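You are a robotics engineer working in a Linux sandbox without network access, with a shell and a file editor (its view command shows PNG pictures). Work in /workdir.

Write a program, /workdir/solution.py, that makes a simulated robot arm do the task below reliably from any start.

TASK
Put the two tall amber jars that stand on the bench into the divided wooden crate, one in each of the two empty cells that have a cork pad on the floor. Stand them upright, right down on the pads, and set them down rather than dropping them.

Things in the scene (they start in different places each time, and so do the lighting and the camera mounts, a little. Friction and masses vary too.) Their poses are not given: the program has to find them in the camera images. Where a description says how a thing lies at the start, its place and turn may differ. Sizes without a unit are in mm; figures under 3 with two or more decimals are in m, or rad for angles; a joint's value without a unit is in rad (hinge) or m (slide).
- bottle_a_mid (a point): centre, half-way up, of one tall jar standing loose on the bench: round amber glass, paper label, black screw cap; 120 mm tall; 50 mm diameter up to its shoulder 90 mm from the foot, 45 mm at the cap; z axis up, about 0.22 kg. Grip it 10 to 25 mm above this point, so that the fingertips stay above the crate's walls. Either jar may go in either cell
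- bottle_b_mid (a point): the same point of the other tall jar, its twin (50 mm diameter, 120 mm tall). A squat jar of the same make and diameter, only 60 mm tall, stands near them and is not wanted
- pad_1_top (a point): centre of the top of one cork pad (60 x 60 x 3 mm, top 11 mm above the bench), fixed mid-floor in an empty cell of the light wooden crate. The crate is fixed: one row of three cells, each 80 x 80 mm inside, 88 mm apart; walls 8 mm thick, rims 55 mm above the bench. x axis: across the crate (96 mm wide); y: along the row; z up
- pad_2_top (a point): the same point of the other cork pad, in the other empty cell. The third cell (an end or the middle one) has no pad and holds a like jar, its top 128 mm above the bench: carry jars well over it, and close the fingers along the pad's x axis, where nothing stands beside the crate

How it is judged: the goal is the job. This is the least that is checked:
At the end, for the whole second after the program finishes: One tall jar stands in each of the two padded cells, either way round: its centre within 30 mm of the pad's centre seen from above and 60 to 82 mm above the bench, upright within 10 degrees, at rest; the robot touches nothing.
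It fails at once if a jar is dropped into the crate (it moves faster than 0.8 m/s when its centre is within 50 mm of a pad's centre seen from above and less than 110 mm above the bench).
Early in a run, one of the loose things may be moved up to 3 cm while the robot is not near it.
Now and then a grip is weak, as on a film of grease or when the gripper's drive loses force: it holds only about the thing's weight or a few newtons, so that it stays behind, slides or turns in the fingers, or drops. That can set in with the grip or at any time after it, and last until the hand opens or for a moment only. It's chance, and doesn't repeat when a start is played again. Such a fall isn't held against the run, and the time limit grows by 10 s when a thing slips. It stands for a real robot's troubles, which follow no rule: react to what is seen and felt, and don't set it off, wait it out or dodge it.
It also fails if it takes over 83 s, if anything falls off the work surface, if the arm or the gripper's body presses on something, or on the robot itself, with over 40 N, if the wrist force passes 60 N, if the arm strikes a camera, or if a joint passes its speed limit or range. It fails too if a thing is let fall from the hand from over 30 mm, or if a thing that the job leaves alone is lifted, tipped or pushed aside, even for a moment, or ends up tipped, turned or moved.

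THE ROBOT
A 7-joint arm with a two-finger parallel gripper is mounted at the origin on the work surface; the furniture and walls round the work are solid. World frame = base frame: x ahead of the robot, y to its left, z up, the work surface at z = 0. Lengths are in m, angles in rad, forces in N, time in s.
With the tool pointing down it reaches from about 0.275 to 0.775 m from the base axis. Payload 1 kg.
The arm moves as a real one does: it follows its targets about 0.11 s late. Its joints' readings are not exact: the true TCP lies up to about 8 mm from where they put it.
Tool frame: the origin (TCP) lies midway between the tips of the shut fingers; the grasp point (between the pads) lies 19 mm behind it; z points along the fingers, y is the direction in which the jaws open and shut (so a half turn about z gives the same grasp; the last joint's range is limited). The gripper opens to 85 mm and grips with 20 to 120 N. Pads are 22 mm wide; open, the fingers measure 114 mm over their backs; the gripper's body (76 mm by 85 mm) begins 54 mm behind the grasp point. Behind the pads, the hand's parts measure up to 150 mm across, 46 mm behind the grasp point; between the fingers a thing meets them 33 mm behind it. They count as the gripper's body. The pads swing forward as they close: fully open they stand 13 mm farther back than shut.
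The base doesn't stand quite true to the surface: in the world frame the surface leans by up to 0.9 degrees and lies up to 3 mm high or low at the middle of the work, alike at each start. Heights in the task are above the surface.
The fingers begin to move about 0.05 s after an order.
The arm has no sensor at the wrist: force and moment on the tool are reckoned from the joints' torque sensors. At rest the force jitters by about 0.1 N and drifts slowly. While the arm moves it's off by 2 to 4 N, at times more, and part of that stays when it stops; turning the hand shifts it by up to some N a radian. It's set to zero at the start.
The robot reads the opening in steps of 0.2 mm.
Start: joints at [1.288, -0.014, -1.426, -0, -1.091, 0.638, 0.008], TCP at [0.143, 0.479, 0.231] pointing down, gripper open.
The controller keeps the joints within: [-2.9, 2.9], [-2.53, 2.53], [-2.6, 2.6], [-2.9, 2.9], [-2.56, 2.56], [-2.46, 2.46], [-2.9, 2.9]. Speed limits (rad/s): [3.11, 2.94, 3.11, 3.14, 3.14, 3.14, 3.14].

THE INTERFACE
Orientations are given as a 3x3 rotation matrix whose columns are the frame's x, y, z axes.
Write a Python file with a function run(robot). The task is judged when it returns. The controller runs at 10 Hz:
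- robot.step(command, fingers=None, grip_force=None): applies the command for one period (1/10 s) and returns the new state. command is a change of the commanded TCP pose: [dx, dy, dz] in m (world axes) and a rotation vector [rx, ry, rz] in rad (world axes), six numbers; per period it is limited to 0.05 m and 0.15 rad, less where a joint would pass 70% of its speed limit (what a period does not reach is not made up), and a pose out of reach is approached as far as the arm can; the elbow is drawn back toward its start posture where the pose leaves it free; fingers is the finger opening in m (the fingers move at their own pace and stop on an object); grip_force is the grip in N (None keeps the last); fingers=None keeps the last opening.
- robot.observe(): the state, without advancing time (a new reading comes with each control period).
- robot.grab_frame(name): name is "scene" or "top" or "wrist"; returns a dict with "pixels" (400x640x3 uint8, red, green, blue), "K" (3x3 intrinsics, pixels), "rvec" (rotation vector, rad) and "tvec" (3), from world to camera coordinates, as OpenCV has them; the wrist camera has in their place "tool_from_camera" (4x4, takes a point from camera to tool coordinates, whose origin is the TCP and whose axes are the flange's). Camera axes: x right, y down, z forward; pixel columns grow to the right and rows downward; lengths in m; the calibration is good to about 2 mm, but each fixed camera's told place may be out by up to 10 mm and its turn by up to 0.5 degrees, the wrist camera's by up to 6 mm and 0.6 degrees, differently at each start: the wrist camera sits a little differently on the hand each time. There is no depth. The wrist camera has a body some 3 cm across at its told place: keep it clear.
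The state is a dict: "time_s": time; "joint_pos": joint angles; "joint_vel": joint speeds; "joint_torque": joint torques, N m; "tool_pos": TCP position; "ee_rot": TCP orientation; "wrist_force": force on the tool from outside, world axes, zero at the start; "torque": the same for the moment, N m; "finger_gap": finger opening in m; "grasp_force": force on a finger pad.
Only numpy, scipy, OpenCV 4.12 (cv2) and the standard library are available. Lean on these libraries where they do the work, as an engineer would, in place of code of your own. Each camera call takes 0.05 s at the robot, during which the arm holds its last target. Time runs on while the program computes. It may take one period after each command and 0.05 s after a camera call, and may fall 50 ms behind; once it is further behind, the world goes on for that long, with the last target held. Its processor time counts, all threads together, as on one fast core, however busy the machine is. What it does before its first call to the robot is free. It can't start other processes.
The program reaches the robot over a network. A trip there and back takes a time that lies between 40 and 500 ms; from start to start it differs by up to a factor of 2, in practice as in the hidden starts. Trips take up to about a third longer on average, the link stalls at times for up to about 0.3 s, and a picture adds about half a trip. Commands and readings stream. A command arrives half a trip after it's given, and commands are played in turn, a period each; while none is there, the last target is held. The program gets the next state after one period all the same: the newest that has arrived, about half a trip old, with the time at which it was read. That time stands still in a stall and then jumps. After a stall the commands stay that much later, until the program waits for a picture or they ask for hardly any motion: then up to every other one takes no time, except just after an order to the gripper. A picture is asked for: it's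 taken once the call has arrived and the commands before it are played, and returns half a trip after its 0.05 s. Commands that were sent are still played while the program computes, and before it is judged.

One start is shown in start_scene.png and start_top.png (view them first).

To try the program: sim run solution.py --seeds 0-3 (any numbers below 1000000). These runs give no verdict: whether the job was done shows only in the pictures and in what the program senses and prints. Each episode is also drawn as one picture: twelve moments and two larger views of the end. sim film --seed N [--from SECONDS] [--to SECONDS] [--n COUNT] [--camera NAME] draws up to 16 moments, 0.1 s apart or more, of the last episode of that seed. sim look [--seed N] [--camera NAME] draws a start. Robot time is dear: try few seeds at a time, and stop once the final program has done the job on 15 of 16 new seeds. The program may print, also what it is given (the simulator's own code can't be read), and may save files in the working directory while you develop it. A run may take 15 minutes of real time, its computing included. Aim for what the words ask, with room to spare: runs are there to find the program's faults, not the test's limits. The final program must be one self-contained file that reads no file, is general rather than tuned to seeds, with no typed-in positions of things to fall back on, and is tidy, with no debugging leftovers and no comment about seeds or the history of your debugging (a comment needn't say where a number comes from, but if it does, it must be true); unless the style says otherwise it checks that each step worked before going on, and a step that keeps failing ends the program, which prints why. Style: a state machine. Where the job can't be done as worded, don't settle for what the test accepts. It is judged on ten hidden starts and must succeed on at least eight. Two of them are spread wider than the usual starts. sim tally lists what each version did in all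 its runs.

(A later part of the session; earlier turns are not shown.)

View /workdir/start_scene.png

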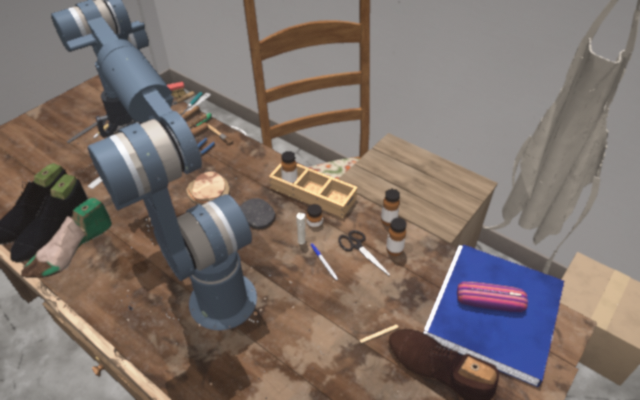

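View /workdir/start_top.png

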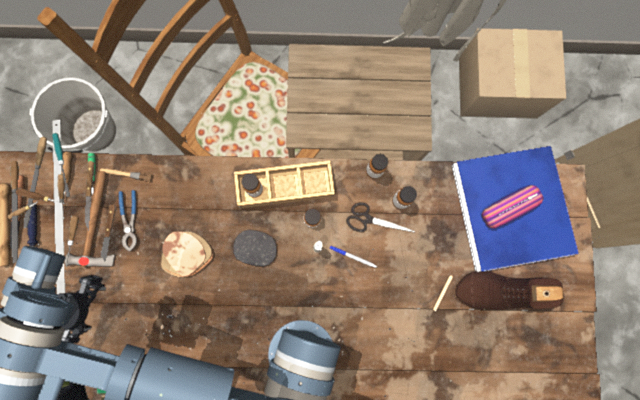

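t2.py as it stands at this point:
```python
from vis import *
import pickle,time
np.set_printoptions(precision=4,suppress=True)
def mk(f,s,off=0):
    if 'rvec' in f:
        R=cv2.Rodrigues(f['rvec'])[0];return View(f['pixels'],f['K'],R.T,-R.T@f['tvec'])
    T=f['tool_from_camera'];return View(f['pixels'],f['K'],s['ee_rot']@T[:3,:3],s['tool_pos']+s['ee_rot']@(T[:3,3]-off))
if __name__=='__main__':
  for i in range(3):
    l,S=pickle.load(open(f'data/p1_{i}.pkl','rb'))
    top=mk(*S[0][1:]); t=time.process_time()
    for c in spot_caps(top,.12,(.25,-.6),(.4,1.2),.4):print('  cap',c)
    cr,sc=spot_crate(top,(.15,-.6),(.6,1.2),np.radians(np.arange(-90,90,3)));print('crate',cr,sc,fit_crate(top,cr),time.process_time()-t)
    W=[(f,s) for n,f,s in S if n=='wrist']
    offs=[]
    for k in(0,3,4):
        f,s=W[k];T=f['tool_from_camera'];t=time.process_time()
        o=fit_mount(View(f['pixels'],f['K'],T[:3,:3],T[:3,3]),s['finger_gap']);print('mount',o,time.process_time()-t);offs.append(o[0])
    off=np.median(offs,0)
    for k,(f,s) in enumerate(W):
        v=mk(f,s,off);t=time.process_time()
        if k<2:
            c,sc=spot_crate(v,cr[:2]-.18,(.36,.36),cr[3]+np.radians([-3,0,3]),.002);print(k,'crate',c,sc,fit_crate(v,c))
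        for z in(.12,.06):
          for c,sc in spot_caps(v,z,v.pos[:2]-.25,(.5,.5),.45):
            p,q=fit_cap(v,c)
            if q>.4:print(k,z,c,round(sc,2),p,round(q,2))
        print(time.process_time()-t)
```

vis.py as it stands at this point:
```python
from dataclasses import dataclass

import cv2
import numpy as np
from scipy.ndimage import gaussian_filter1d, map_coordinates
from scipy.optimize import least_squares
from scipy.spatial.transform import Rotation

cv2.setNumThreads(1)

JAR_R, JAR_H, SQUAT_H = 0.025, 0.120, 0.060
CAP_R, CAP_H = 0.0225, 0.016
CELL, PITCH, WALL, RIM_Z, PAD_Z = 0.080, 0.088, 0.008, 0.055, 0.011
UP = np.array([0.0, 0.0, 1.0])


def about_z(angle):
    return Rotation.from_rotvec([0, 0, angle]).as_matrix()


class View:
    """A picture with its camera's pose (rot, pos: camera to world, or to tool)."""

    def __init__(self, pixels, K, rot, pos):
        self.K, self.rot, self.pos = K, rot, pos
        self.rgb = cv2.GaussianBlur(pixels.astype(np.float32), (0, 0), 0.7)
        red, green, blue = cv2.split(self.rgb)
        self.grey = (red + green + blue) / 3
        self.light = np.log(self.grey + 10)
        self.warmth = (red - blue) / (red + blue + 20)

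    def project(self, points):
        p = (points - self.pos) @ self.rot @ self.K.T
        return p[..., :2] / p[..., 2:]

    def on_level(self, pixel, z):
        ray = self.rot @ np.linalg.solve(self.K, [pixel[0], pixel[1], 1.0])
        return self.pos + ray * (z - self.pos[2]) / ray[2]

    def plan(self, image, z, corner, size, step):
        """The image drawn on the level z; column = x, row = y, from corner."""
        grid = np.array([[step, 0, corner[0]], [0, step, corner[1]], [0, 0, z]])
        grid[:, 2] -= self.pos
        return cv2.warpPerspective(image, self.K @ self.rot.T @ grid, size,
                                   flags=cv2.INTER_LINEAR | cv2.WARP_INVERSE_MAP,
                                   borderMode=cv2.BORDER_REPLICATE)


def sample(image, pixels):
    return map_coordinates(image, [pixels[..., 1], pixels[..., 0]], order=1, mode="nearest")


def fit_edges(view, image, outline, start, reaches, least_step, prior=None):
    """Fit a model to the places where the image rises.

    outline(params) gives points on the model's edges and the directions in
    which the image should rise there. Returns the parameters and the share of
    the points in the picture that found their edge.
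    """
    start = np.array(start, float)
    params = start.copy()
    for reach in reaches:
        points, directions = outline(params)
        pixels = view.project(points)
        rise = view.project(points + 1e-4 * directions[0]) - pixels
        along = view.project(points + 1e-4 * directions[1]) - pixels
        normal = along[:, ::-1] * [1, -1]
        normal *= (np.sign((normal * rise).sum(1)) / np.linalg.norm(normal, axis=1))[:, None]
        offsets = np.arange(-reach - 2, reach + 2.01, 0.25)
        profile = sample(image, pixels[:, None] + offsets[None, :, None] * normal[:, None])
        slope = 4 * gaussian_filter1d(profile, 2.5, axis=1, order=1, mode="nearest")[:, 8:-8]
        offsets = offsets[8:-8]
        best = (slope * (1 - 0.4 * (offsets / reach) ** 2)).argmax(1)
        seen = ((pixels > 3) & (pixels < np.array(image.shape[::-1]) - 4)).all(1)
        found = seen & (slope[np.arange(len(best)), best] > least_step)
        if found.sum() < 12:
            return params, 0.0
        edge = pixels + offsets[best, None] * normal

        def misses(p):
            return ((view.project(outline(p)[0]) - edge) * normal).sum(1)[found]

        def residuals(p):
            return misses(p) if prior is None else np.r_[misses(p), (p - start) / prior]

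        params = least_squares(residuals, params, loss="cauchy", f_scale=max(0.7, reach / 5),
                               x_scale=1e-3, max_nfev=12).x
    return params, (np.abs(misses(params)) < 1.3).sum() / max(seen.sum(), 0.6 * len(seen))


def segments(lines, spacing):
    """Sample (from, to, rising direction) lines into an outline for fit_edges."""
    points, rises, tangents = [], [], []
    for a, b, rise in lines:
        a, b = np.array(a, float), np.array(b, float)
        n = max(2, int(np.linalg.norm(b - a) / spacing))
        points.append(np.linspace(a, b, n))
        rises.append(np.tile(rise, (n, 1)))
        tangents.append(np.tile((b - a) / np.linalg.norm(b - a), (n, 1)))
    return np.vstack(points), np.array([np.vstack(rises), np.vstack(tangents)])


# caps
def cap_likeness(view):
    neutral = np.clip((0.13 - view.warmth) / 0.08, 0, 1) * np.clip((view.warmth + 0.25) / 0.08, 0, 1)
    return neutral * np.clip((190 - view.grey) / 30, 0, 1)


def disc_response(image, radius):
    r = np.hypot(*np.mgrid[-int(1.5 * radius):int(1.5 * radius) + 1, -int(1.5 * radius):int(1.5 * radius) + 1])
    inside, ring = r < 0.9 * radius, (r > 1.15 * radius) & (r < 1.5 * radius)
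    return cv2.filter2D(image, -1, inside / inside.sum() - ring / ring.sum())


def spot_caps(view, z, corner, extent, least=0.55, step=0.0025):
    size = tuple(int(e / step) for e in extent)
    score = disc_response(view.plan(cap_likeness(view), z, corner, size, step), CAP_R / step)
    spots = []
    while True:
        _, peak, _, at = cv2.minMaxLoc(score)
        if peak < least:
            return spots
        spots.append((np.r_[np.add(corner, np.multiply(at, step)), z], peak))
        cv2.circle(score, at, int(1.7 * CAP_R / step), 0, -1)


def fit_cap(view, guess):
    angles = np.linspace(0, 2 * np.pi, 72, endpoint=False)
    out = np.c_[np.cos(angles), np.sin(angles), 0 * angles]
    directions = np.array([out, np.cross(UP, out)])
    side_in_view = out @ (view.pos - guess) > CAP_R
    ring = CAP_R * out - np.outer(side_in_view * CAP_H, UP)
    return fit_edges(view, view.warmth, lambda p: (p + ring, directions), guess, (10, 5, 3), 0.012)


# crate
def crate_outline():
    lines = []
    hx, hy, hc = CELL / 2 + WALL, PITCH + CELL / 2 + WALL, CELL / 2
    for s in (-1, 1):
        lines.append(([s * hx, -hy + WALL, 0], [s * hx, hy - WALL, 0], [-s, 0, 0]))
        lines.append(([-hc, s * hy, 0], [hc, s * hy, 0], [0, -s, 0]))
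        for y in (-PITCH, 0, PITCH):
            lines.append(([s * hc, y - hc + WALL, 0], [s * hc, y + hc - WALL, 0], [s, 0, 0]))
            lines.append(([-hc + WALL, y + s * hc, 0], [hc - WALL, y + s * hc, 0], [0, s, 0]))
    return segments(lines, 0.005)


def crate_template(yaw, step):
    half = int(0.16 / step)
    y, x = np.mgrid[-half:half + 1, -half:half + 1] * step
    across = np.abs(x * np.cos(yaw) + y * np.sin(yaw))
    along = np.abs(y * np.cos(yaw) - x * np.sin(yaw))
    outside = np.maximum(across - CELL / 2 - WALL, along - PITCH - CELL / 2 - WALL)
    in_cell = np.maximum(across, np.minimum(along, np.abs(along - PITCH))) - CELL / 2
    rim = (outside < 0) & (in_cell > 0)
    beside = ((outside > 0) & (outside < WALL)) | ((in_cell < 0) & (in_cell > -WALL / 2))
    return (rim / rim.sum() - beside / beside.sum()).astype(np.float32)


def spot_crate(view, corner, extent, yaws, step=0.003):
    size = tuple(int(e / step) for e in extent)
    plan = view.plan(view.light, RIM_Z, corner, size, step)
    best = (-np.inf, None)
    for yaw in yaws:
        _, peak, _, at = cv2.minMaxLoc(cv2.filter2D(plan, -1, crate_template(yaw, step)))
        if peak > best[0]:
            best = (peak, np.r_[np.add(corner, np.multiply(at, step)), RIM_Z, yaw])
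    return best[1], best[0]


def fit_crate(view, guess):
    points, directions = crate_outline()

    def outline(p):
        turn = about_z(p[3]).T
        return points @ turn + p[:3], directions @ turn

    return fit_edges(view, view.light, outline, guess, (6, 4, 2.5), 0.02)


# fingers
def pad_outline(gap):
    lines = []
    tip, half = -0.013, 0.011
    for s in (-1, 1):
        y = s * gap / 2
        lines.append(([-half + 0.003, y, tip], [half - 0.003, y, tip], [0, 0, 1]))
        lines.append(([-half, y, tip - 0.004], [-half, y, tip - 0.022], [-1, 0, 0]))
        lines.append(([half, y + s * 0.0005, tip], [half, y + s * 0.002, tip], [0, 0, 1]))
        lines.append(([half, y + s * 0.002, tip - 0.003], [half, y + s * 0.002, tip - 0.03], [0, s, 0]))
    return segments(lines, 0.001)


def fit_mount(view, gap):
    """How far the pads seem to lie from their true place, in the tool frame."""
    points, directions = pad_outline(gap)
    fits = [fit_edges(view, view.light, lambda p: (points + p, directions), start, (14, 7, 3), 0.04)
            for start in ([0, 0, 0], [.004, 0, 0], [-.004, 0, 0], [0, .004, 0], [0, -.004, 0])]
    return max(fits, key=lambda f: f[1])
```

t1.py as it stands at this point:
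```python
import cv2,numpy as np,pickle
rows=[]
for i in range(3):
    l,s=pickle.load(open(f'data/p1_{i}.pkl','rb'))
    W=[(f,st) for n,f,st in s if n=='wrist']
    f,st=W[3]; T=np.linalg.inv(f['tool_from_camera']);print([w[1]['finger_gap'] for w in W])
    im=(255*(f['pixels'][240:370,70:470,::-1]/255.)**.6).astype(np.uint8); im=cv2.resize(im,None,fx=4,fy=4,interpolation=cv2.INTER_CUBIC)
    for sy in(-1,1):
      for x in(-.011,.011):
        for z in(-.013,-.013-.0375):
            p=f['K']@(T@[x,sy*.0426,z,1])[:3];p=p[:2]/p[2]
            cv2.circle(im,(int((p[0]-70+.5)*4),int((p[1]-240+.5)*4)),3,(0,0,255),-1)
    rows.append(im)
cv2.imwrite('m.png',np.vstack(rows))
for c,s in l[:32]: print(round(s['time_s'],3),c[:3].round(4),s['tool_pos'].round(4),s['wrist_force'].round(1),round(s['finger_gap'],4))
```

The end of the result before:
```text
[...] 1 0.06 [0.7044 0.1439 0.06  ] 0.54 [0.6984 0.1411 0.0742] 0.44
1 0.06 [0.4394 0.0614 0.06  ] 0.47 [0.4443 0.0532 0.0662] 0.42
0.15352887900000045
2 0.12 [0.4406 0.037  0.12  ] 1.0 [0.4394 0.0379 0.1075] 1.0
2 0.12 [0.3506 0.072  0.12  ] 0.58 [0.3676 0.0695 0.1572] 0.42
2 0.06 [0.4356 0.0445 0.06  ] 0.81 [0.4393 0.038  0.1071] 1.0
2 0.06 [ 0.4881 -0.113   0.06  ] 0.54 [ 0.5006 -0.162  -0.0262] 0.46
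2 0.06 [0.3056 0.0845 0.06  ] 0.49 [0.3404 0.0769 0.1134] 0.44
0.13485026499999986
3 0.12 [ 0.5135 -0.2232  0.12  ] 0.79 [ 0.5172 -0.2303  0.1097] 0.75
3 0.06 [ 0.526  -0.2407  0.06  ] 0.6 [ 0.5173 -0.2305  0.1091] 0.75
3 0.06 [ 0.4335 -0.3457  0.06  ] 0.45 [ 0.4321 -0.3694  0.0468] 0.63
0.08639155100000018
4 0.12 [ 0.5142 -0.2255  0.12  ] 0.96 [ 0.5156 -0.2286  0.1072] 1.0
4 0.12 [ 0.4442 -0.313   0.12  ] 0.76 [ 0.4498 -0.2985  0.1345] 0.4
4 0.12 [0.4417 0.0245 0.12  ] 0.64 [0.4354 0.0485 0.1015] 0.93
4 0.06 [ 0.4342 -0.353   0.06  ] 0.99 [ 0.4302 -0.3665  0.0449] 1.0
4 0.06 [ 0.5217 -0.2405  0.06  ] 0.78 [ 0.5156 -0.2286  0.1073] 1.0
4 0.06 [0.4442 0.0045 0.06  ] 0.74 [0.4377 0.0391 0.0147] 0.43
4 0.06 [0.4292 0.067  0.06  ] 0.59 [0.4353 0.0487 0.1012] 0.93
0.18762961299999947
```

```bash
cd /workdir; python3 - <<'E'
import re
s=open('vis.py').read()
s=s.replace("        self.warmth = (red - blue) / (red + blue + 20)\n","        self.tint = red - blue\n        self.warmth = self.tint / (red + blue + 20)\n")
s=s.replace("view, view.warmth, lambda p: (p + ring, directions), guess, (10, 5, 3), 0.012","view, view.tint, lambda p: (p + ring, directions), guess, (10, 5, 3), 2.0")
s=s.replace("view, view.light, outline, guess, (6, 4, 2.5), 0.02","view, view.grey, outline, guess, (6, 4, 2.5), 1.5")
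s=s.replace("view, view.light, lambda p: (points + p, directions), start, (14, 7, 3), 0.04","view, view.grey, lambda p: (points + p, directions), start, (14, 7, 3), 2.0")
open('vis.py','w').write(s)
E
cat > t3.py <<'E'
from t2 import *
tiles=[]
for i in range(3):
    l,S=pickle.load(open(f'data/p1_{i}.pkl','rb'))
    top=mk(*S[0][1:]);cr,sc=spot_crate(top,(.15,-.6),(.6,1.2),np.radians(np.arange(-30,30,3)))
    W=[(f,s) for n,f,s in S if n=='wrist']
    offs=[]
    for k in(0,3,4):
        f,s=W[k];T=f['tool_from_camera']
        v=View(f['pixels'],f['K'],T[:3,:3],T[:3,3])
        o=fit_mount(v,s['finger_gap']);print('mount',o);offs.append(o[0])
    im=cv2.resize(f['pixels'][240:340,70:470,::-1],None,fx=4,fy=4,interpolation=cv2.INTER_CUBIC)
    for p in v.project(pad_outline(s['finger_gap'])[0]+o[0]): cv2.circle(im,(int((p[0]-70+.5)*4),int((p[1]-240+.5)*4)),1,(0,0,255),-1)
    tiles.append(im)
    off=np.median(offs,0);obs=[];cr_=[]
    for k,(f,s) in enumerate(W):
        v=mk(f,s,off)
        if k<2:
            c,sc=spot_crate(v,cr[:2]-.18,(.36,.36),cr[3]+np.radians([-3,0,3]),.002);print(k,'crate',fit_crate(v,c))
        for z in(.12,.06):
          for c,sc in spot_caps(v,z,v.pos[:2]-.25,(.5,.5),.75):
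            p,q=fit_cap(v,c)
            if q>.8 and not any(o[0]==k and np.linalg.norm(o[1]-p)<.02 for o in obs):
                obs.append((k,p,v.pos));print(k,p,round(q,2))
                u=v.project(p).astype(int);im=cv2.resize(cv2.getRectSubPix(f['pixels'][...,::-1].copy(),(101,101),tuple(map(float,u))),None,fx=4,fy=4,interpolation=cv2.INTER_CUBIC)[:400,:400]
                for a in np.arange(0,6.28,.2):
                    w=(v.project(p+CAP_R*np.array([np.cos(a),np.sin(a),0]))-u+50.5)*4;cv2.circle(im,tuple(w.astype(int)),1,(0,255,0),-1)
                cr_.append(im)
    tiles.append(np.hstack((cr_*4)[:4]))
    for a in obs:
        for b in obs:
            if a[0]<b[0] and np.linalg.norm(a[1]-b[1])<.03:
                t=np.linalg.lstsq(np.c_[a[1]-a[2],b[2]-b[1]],b[2]-a[2],rcond=None)[0];print('  tri',a[0],b[0],t,a[2]+t[0]*(a[1]-a[2]),b[2]+t[1]*(b[1]-b[2]))
cv2.imwrite('m.png',np.vstack(tiles))
E
python3 t3.py
```

View /workdir/m.png

```text
mount (array([-0.0036,  0.0004,  0.001 ]), np.float64(0.9590163934426229))
mount (array([-0.0038,  0.0004,  0.0014]), np.float64(0.9508196721311475))
mount (array([-0.0038,  0.0003,  0.0015]), np.float64(0.9426229508196722))
0 crate (array([ 0.4796,  0.2075,  0.0499, -0.1696]), np.float64(0.9532374100719424))
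0 [0.4801 0.2056 0.1132] 1.0
1 crate (array([ 0.4792,  0.2069,  0.0497, -0.1693]), np.float64(0.965))
1 [0.479  0.2087 0.1172] 0.99
2 [ 0.5002 -0.0628  0.1103] 0.83
3 [ 0.4915 -0.2258  0.0513] 1.0
4 [ 0.4982 -0.058   0.1098] 1.0
4 [ 0.4391 -0.3116  0.1141] 1.0
4 [ 0.4896 -0.2256  0.0512] 1.0
  tri 0 1 [0.9683 0.9811] [0.4793 0.2083 0.1214] [0.4785 0.2083 0.1214]
  tri 2 4 [0.9724 0.9743] [ 0.4989 -0.0605  0.1159] [ 0.498  -0.0607  0.1158]
  tri 3 4 [0.974 0.976] [ 0.4906 -0.2233  0.0581] [ 0.4897 -0.2241  0.0583]
mount (array([ 0.001 , -0.0001, -0.0027]), np.float64(0.9098360655737705))
mount (array([ 0.0009, -0.0001, -0.0024]), np.float64(0.9180327868852459))
mount (array([ 0.0009, -0.0001, -0.0024]), np.float64(0.9262295081967213))
0 crate (array([0.4555, 0.1721, 0.0505, 0.0363]), np.float64(0.9280575539568345))
0 [0.4521 0.2609 0.1124] 1.0
1 crate (array([0.4549, 0.1715, 0.0495, 0.0365]), np.float64(0.8959276018099548))
3 [ 0.4968 -0.1798  0.0509] 1.0
4 [ 0.4347 -0.3211  0.1126] 1.0
4 [ 0.45   -0.0705  0.1098] 1.0
4 [ 0.4961 -0.1784  0.0501] 1.0
  tri 3 4 [0.9672 0.9683] [ 0.4954 -0.1783  0.0593] [ 0.4958 -0.1779  0.0593]
mount (array([ 0.0004, -0.002 , -0.0015]), np.float64(0.9098360655737705))
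mount (array([ 0.0002, -0.0021, -0.001 ]), np.float64(0.9016393442622951))
mount (array([ 0.0003, -0.002 , -0.0011]), np.float64(0.9180327868852459))
0 crate (array([ 0.4703,  0.2435,  0.0484, -0.1356]), np.float64(0.905511811023622))
0 [0.4826 0.3344 0.1114] 1.0
1 crate (array([ 0.4689,  0.2438,  0.0484, -0.1349]), np.float64(0.8693045563549161))
2 [0.4395 0.0375 0.11  ] 1.0
4 [ 0.5147 -0.2274  0.1119] 1.0
4 [ 0.4311 -0.3621  0.0517] 1.0
```

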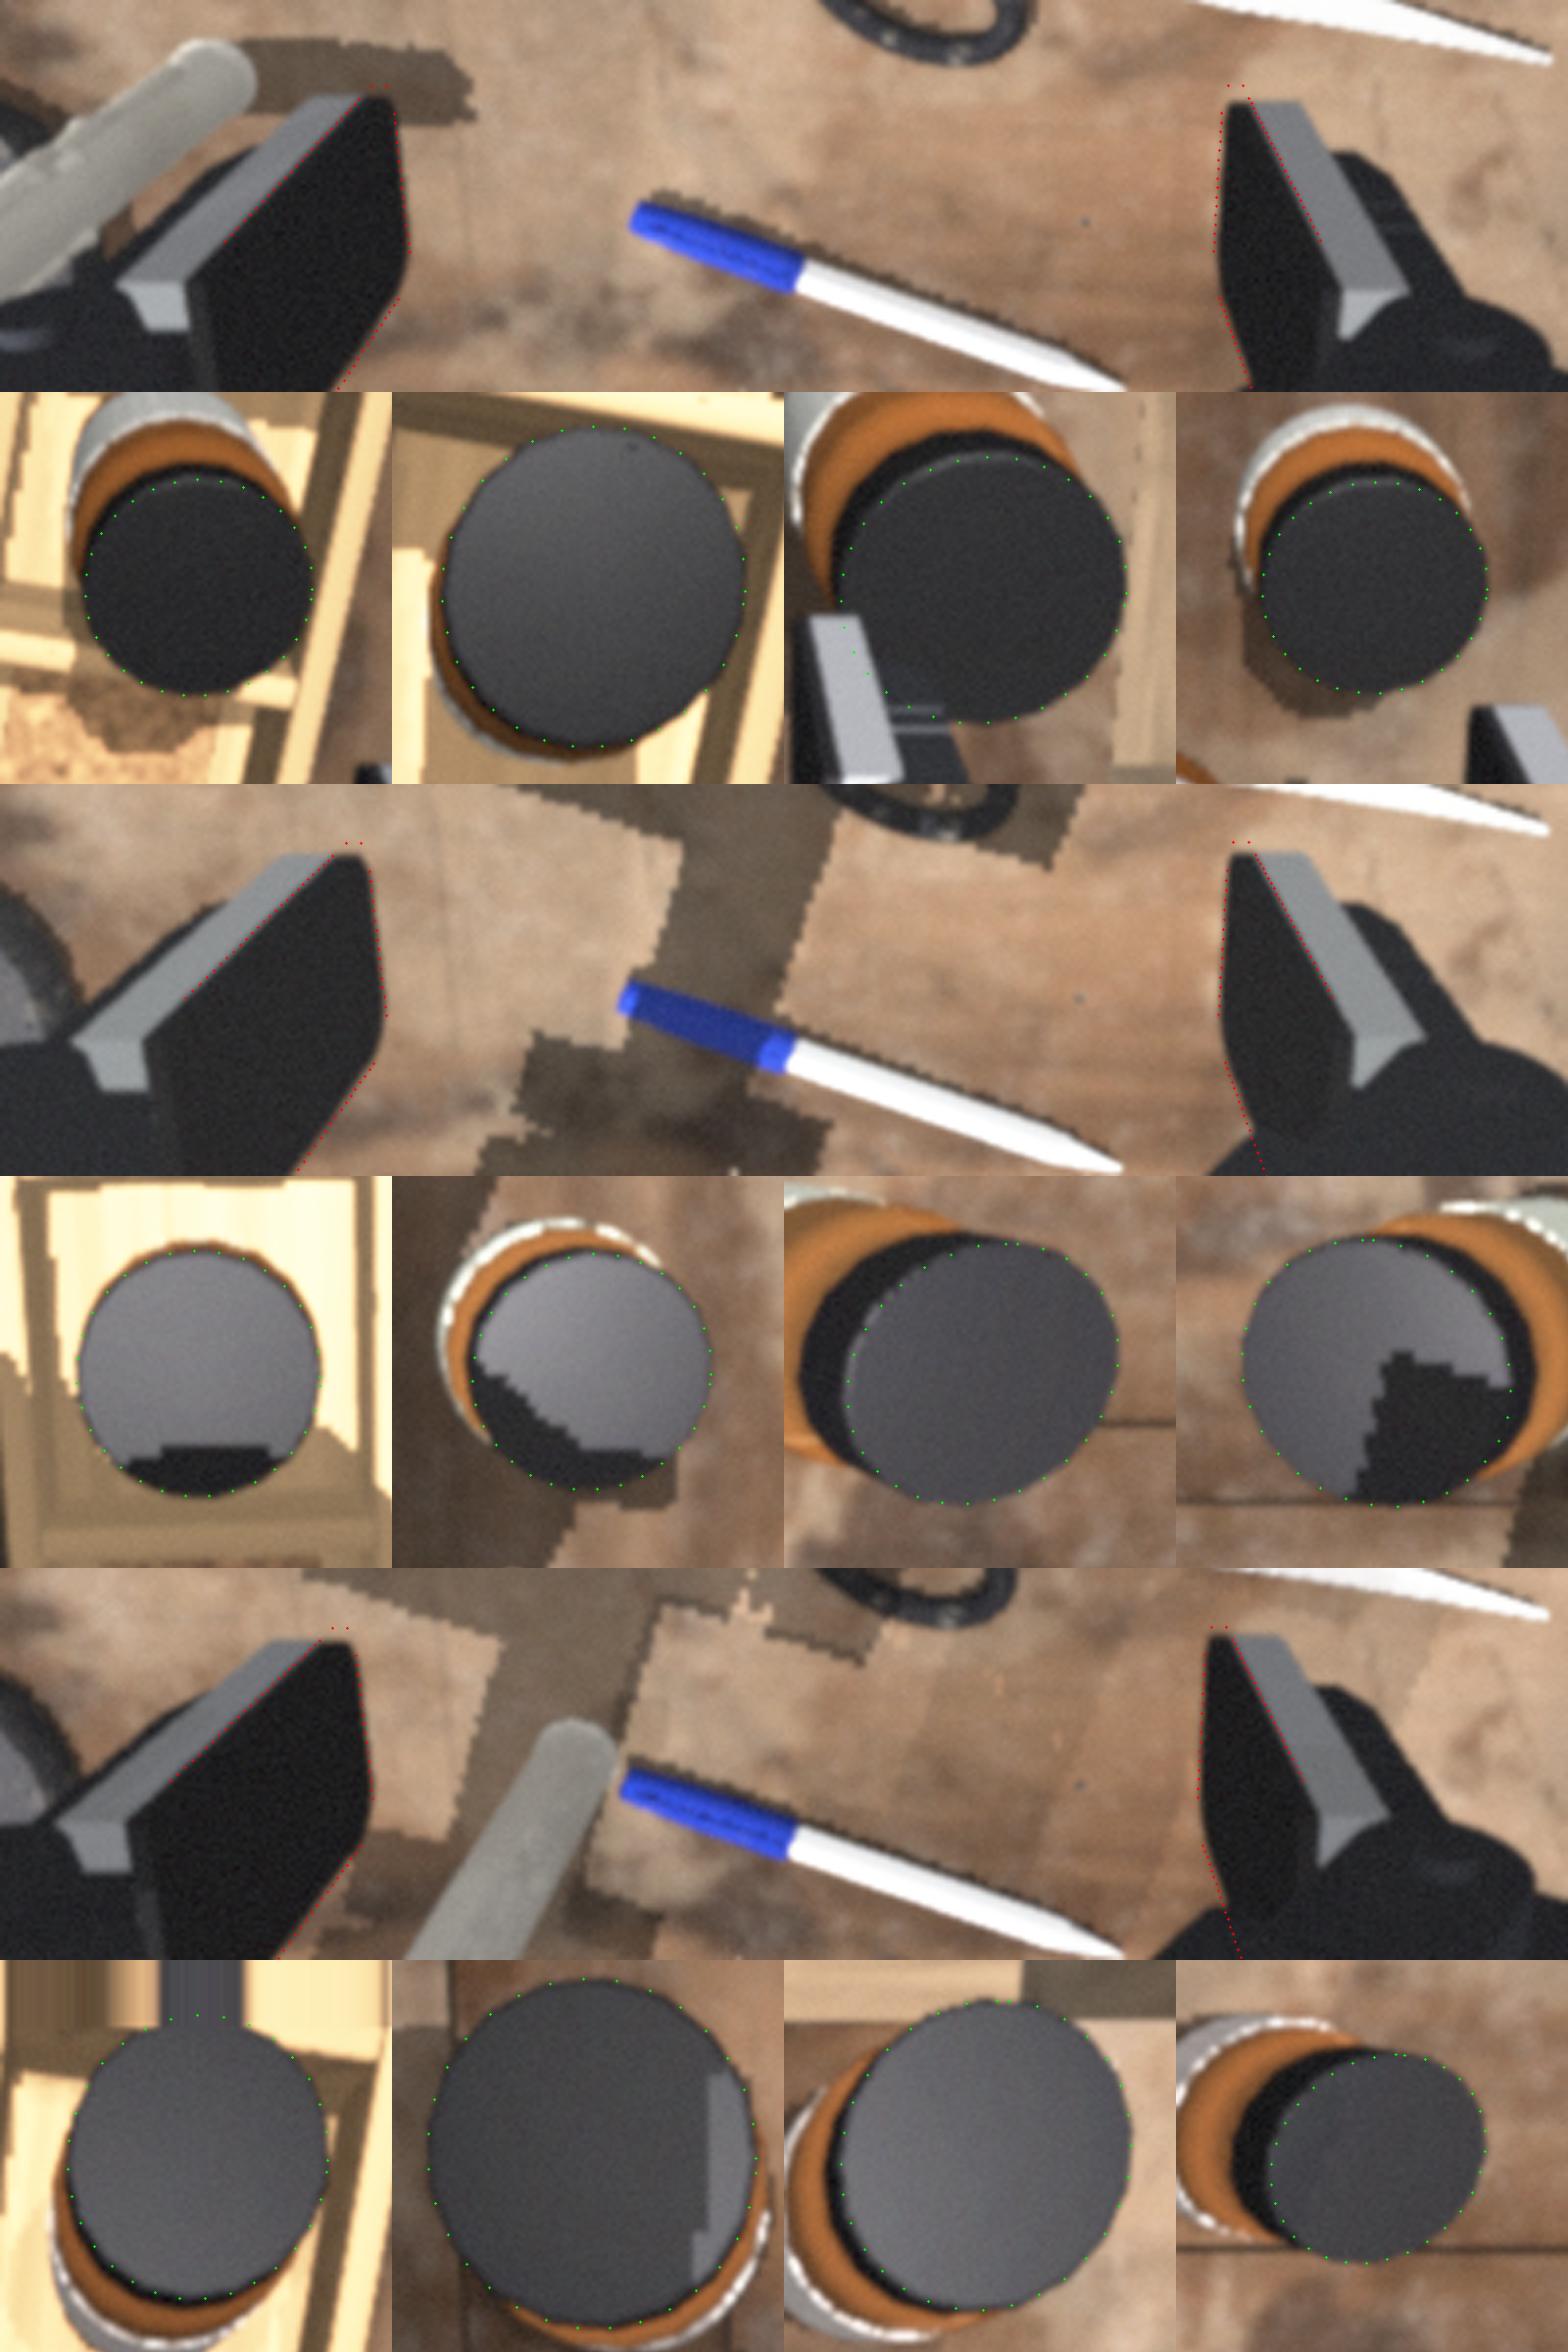

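```bash
cd /workdir; sed -i 's/ring = CAP_R \* out/ring = 0.0219 * out/' vis.py
cat > ctl1.py <<'E'

def pointing_down(yaw):
    return about_z(yaw) @ np.diag([1.0, -1.0, -1.0])

class Arm:
    def __init__(self, robot):
        self.robot = robot
        self.state = robot.observe()
        self.pos, self.rot = self.state["tool_pos"].copy(), self.state["ee_rot"].copy()
        self.mount = np.zeros(3)
    def step(self, pos=None, rot=None, **hand):
        pos = self.pos if pos is None else pos
        rot = self.rot if rot is None else rot
        c = np.r_[pos - self.pos, Rotation.from_matrix(rot @ self.rot.T).as_rotvec()]
        self.pos, self.rot = np.array(pos), rot
        self.state = self.robot.step(c, **hand)
    def move(self, pos, rot=None, speed=.3):
        p0, r0 = self.pos, self.rot
        w = np.zeros(3) if rot is None else Rotation.from_matrix(rot @ r0.T).as_rotvec()
        d = np.linalg.norm(pos - p0)
        n = int(np.ceil(10 * max(1.5 * d / speed, 1.5 * np.linalg.norm(w) / 1.2, np.sqrt(6 * d / 1.2), .2)))
        for u in np.linspace(0, 1, n + 1)[1:]:
            u = u * u * (3 - 2 * u)
            self.step(p0 + u * (pos - p0), Rotation.from_rotvec(u * w).as_matrix() @ r0)
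    def settle(self):
        for _ in range(15):
            self.step()
            if np.linalg.norm(self.state["tool_pos"] - self.pos) < .0025 and np.abs(self.state["joint_vel"]).max() < .02: break
    def look(self, name):
        f = self.robot.grab_frame(name); s = self.state = self.robot.observe()
        if name != "wrist":
            R = cv2.Rodrigues(f["rvec"])[0]
            return View(f["pixels"], f["K"], R.T, -R.T @ f["tvec"])
        T = f["tool_from_camera"]
        if not self.mount.any():
            self.mount, q = fit_mount(View(f["pixels"], f["K"], T[:3, :3], T[:3, 3]), s["finger_gap"]); print('mount', self.mount, q)
        return View(f["pixels"], f["K"], s["ee_rot"] @ T[:3, :3], s["tool_pos"] + s["ee_rot"] @ (T[:3, 3] - self.mount))

def run(robot):
    np.set_printoptions(precision=4, suppress=True)
    arm = Arm(robot)
    top = arm.look("top")
    caps = [c for c, _ in spot_caps(top, .12, (.25, -.6), (.4, 1.2), .75)]
    cr, _ = spot_crate(top, (.15, -.6), (.6, 1.2), np.radians(np.arange(-45, 45, 3)))
    cells = [cr[:2] + k * PITCH * about_z(cr[3])[:2, 1] for k in (-1, 0, 1)]
    occ = min(range(3), key=lambda k: min(np.linalg.norm(c[:2] - cells[k]) for c in caps))
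    caps = sorted([c for c in caps if np.linalg.norm(c[:2] - cells[occ]) > .04], key=lambda c: -c[1])
    R = pointing_down(cr[3] + np.pi / 2)
    arm.move(np.r_[cr[:2], .23] - R @ [.03, .014, 0], R); arm.settle()
    v = arm.look("wrist")
    c, _ = spot_crate(v, cr[:2] - .18, (.36, .36), cr[3] + np.radians([-3, 0, 3]), .002)
    cr, q = fit_crate(v, c); print('crate', cr, q)
    R = pointing_down(cr[3] + np.pi / 2)
    free = [k for k in (2, 1, 0) if k != occ]
    for c in caps:
        if not free: break
        arm.move(np.r_[c[:2], .19] - R @ [.066, .014, 0], R); arm.settle()
        v = arm.look("wrist")
        fits = [fit_cap(v, g) for z in (.12, .06) for g, _ in spot_caps(v, z, c[:2] - .06, (.12, .12), .7)]
        p, q = max(fits, key=lambda f: f[1]); print('cap', p, q)
        if p[2] < .09: continue
        arm.move(np.r_[p[:2], .15]); arm.move(p - [0, 0, .056], speed=.15); arm.settle()
        arm.look("wrist")
        arm.step(fingers=0., grip_force=25.)
        for _ in range(9): arm.step()
        arm.look("wrist")
        arm.move(arm.pos + [0, 0, .16]); arm.settle(); arm.look("wrist")
        k = free.pop(0)
        cell = cr[:3] + (k - 1) * PITCH * about_z(cr[3])[:, 1] + [0, 0, PAD_Z - RIM_Z + .064]
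        arm.move(np.r_[cell[:2], arm.pos[2]]); arm.move(cell + [0, 0, .07]); arm.settle()
        v = arm.look("wrist"); print('refit', fit_crate(v, cr))
        arm.move(cell + [0, 0, .007], speed=.15); arm.settle(); arm.look("wrist")
        f0 = arm.state["wrist_force"][2]
        for _ in range(30):
            arm.step(arm.pos - [0, 0, .0005])
            print(round(1000 * (arm.pos[2] - cell[2]), 1), round(1000 * (arm.state['tool_pos'][2] - cell[2]), 1), round(arm.state["wrist_force"][2] - f0, 1), end=' | ')
            if arm.state["wrist_force"][2] - f0 > 5: break
        for _ in range(4):
            arm.step(); print(round(1000 * (arm.state['tool_pos'][2] - cell[2]), 1), round(arm.state["wrist_force"][2] - f0, 1), end=' || ')
        arm.step(fingers=.085)
        for _ in range(5): arm.step()
        arm.move(np.r_[cell[:2], .2]); arm.settle(); arm.look("wrist")
E
cat > wrap.py <<'E'

_run = run
def run(robot):
    import pickle, glob, traceback
    log = []
    class P:
        def step(s, c, **k):
            r = robot.step(c, **k); log.append(('step', np.array(c), k, r)); return r
        def observe(s): return robot.observe()
        def grab_frame(s, n):
            f = robot.grab_frame(n); log.append(('frame', n, f, robot.observe())); return f
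    try: _run(P())
    except Exception: traceback.print_exc()
    name = 'data/r_%03d.pkl' % len(glob.glob('data/r_*'))
    pickle.dump(log, open(name, 'wb')); print('saved', name)
E
cat > sheet.py <<'E'
import sys,pickle,cv2,numpy as np
log=pickle.load(open(f'data/r_{int(sys.argv[1]):03d}.pkl','rb'))
F=[e for e in log if e[0]=='frame']
idx=[int(a) for a in sys.argv[2:]] or range(len(F))
ims=[]
for i in idx:
    im=F[i][2]['pixels'][...,::-1].copy();cv2.putText(im,f"{i} t={F[i][3]['time_s']:.1f}",(5,20),0,.7,(0,255,0),2);ims.append(im)
while len(ims)%3: ims.append(0*ims[0])
cv2.imwrite('m.png',np.vstack([np.hstack(ims[i:i+3]) for i in range(0,len(ims),3)]))
E
cat vis.py ctl1.py wrap.py > dev.py; sim run dev.py --seeds 2; python3 sheet.py 0
```

View /workdir/m.png

```text
seed 2: ran (35.79 s, 0.42 s of it while the program computed)
  peaks (forces smoothed over 0.04 s; joint_speed as a share of its limit): {'wrist_N': 15.25, 'joint_speed': 0.23}
  printed:
    mount [-0.0036  0.0004  0.0009] 0.9590163934426229
    crate [ 0.4795  0.2068  0.0484 -0.1709] 0.9961832061068703
    cap [ 0.4983 -0.0603  0.1173] 1.0
    refit (array([ 0.4784,  0.208 ,  0.0476, -0.1752]), np.float64(0.5))
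    6.5 7.0 -0.1 | 6.0 6.9 -0.1 | 5.5 6.9 -0.7 | 5.0 7.0 -0.8 | 4.5 7.0 -1.2 | 4.0 6.9 -1.5 | 3.5 5.9 -0.4 | 3.0 4.8 -0.8 | 2.5 4.0 -0.5 | 2.0 3.5 -0.3 | 1.5 3.0 -0.3 | 1.0 2.5 0.2 | 0.5 1.9 -0.9 | 0.0 1.4 -0.6 | -0.5 0.9 -0.5 | -1.0 0.4 0.1 | -1.5 -0.1 0.3 | -2.0 -0.5 3.4 | -2.5 -0.6 5.6 | -0.6 10.3 || -0.6 14.8 || -0.6 14.7 || -0.6 14.7 || cap [ 0.4899 -0.2227  0.0591] 1.0
    cap [ 0.4405 -0.3055  0.12  ] 1.0
    refit (array([ 0.4788,  0.2072,  0.048 , -0.1709]), np.float64(0.8))
    6.5 7.0 0.1 | 6.0 7.0 0.1 | 5.5 7.1 -0.1 | 5.0 7.1 -0.2 | 4.5 6.8 0.1 | 4.0 6.2 -0.2 | 3.5 5.7 -0.5 | 3.0 5.0 -0.4 | 2.5 4.2 0.7 | 2.0 3.5 0.4 | 1.5 3.0 0.2 | 1.0 2.5 0.0 | 0.5 1.9 -0.4 | 0.0 1.5 5.1 | 1.5 7.1 || 1.5 9.0 || 1.4 11.7 || 1.4 11.9 || saved data/r_000.pkl
seed 2 drawn, picture: /workdir/pics/film_5_2.png
1 run
```

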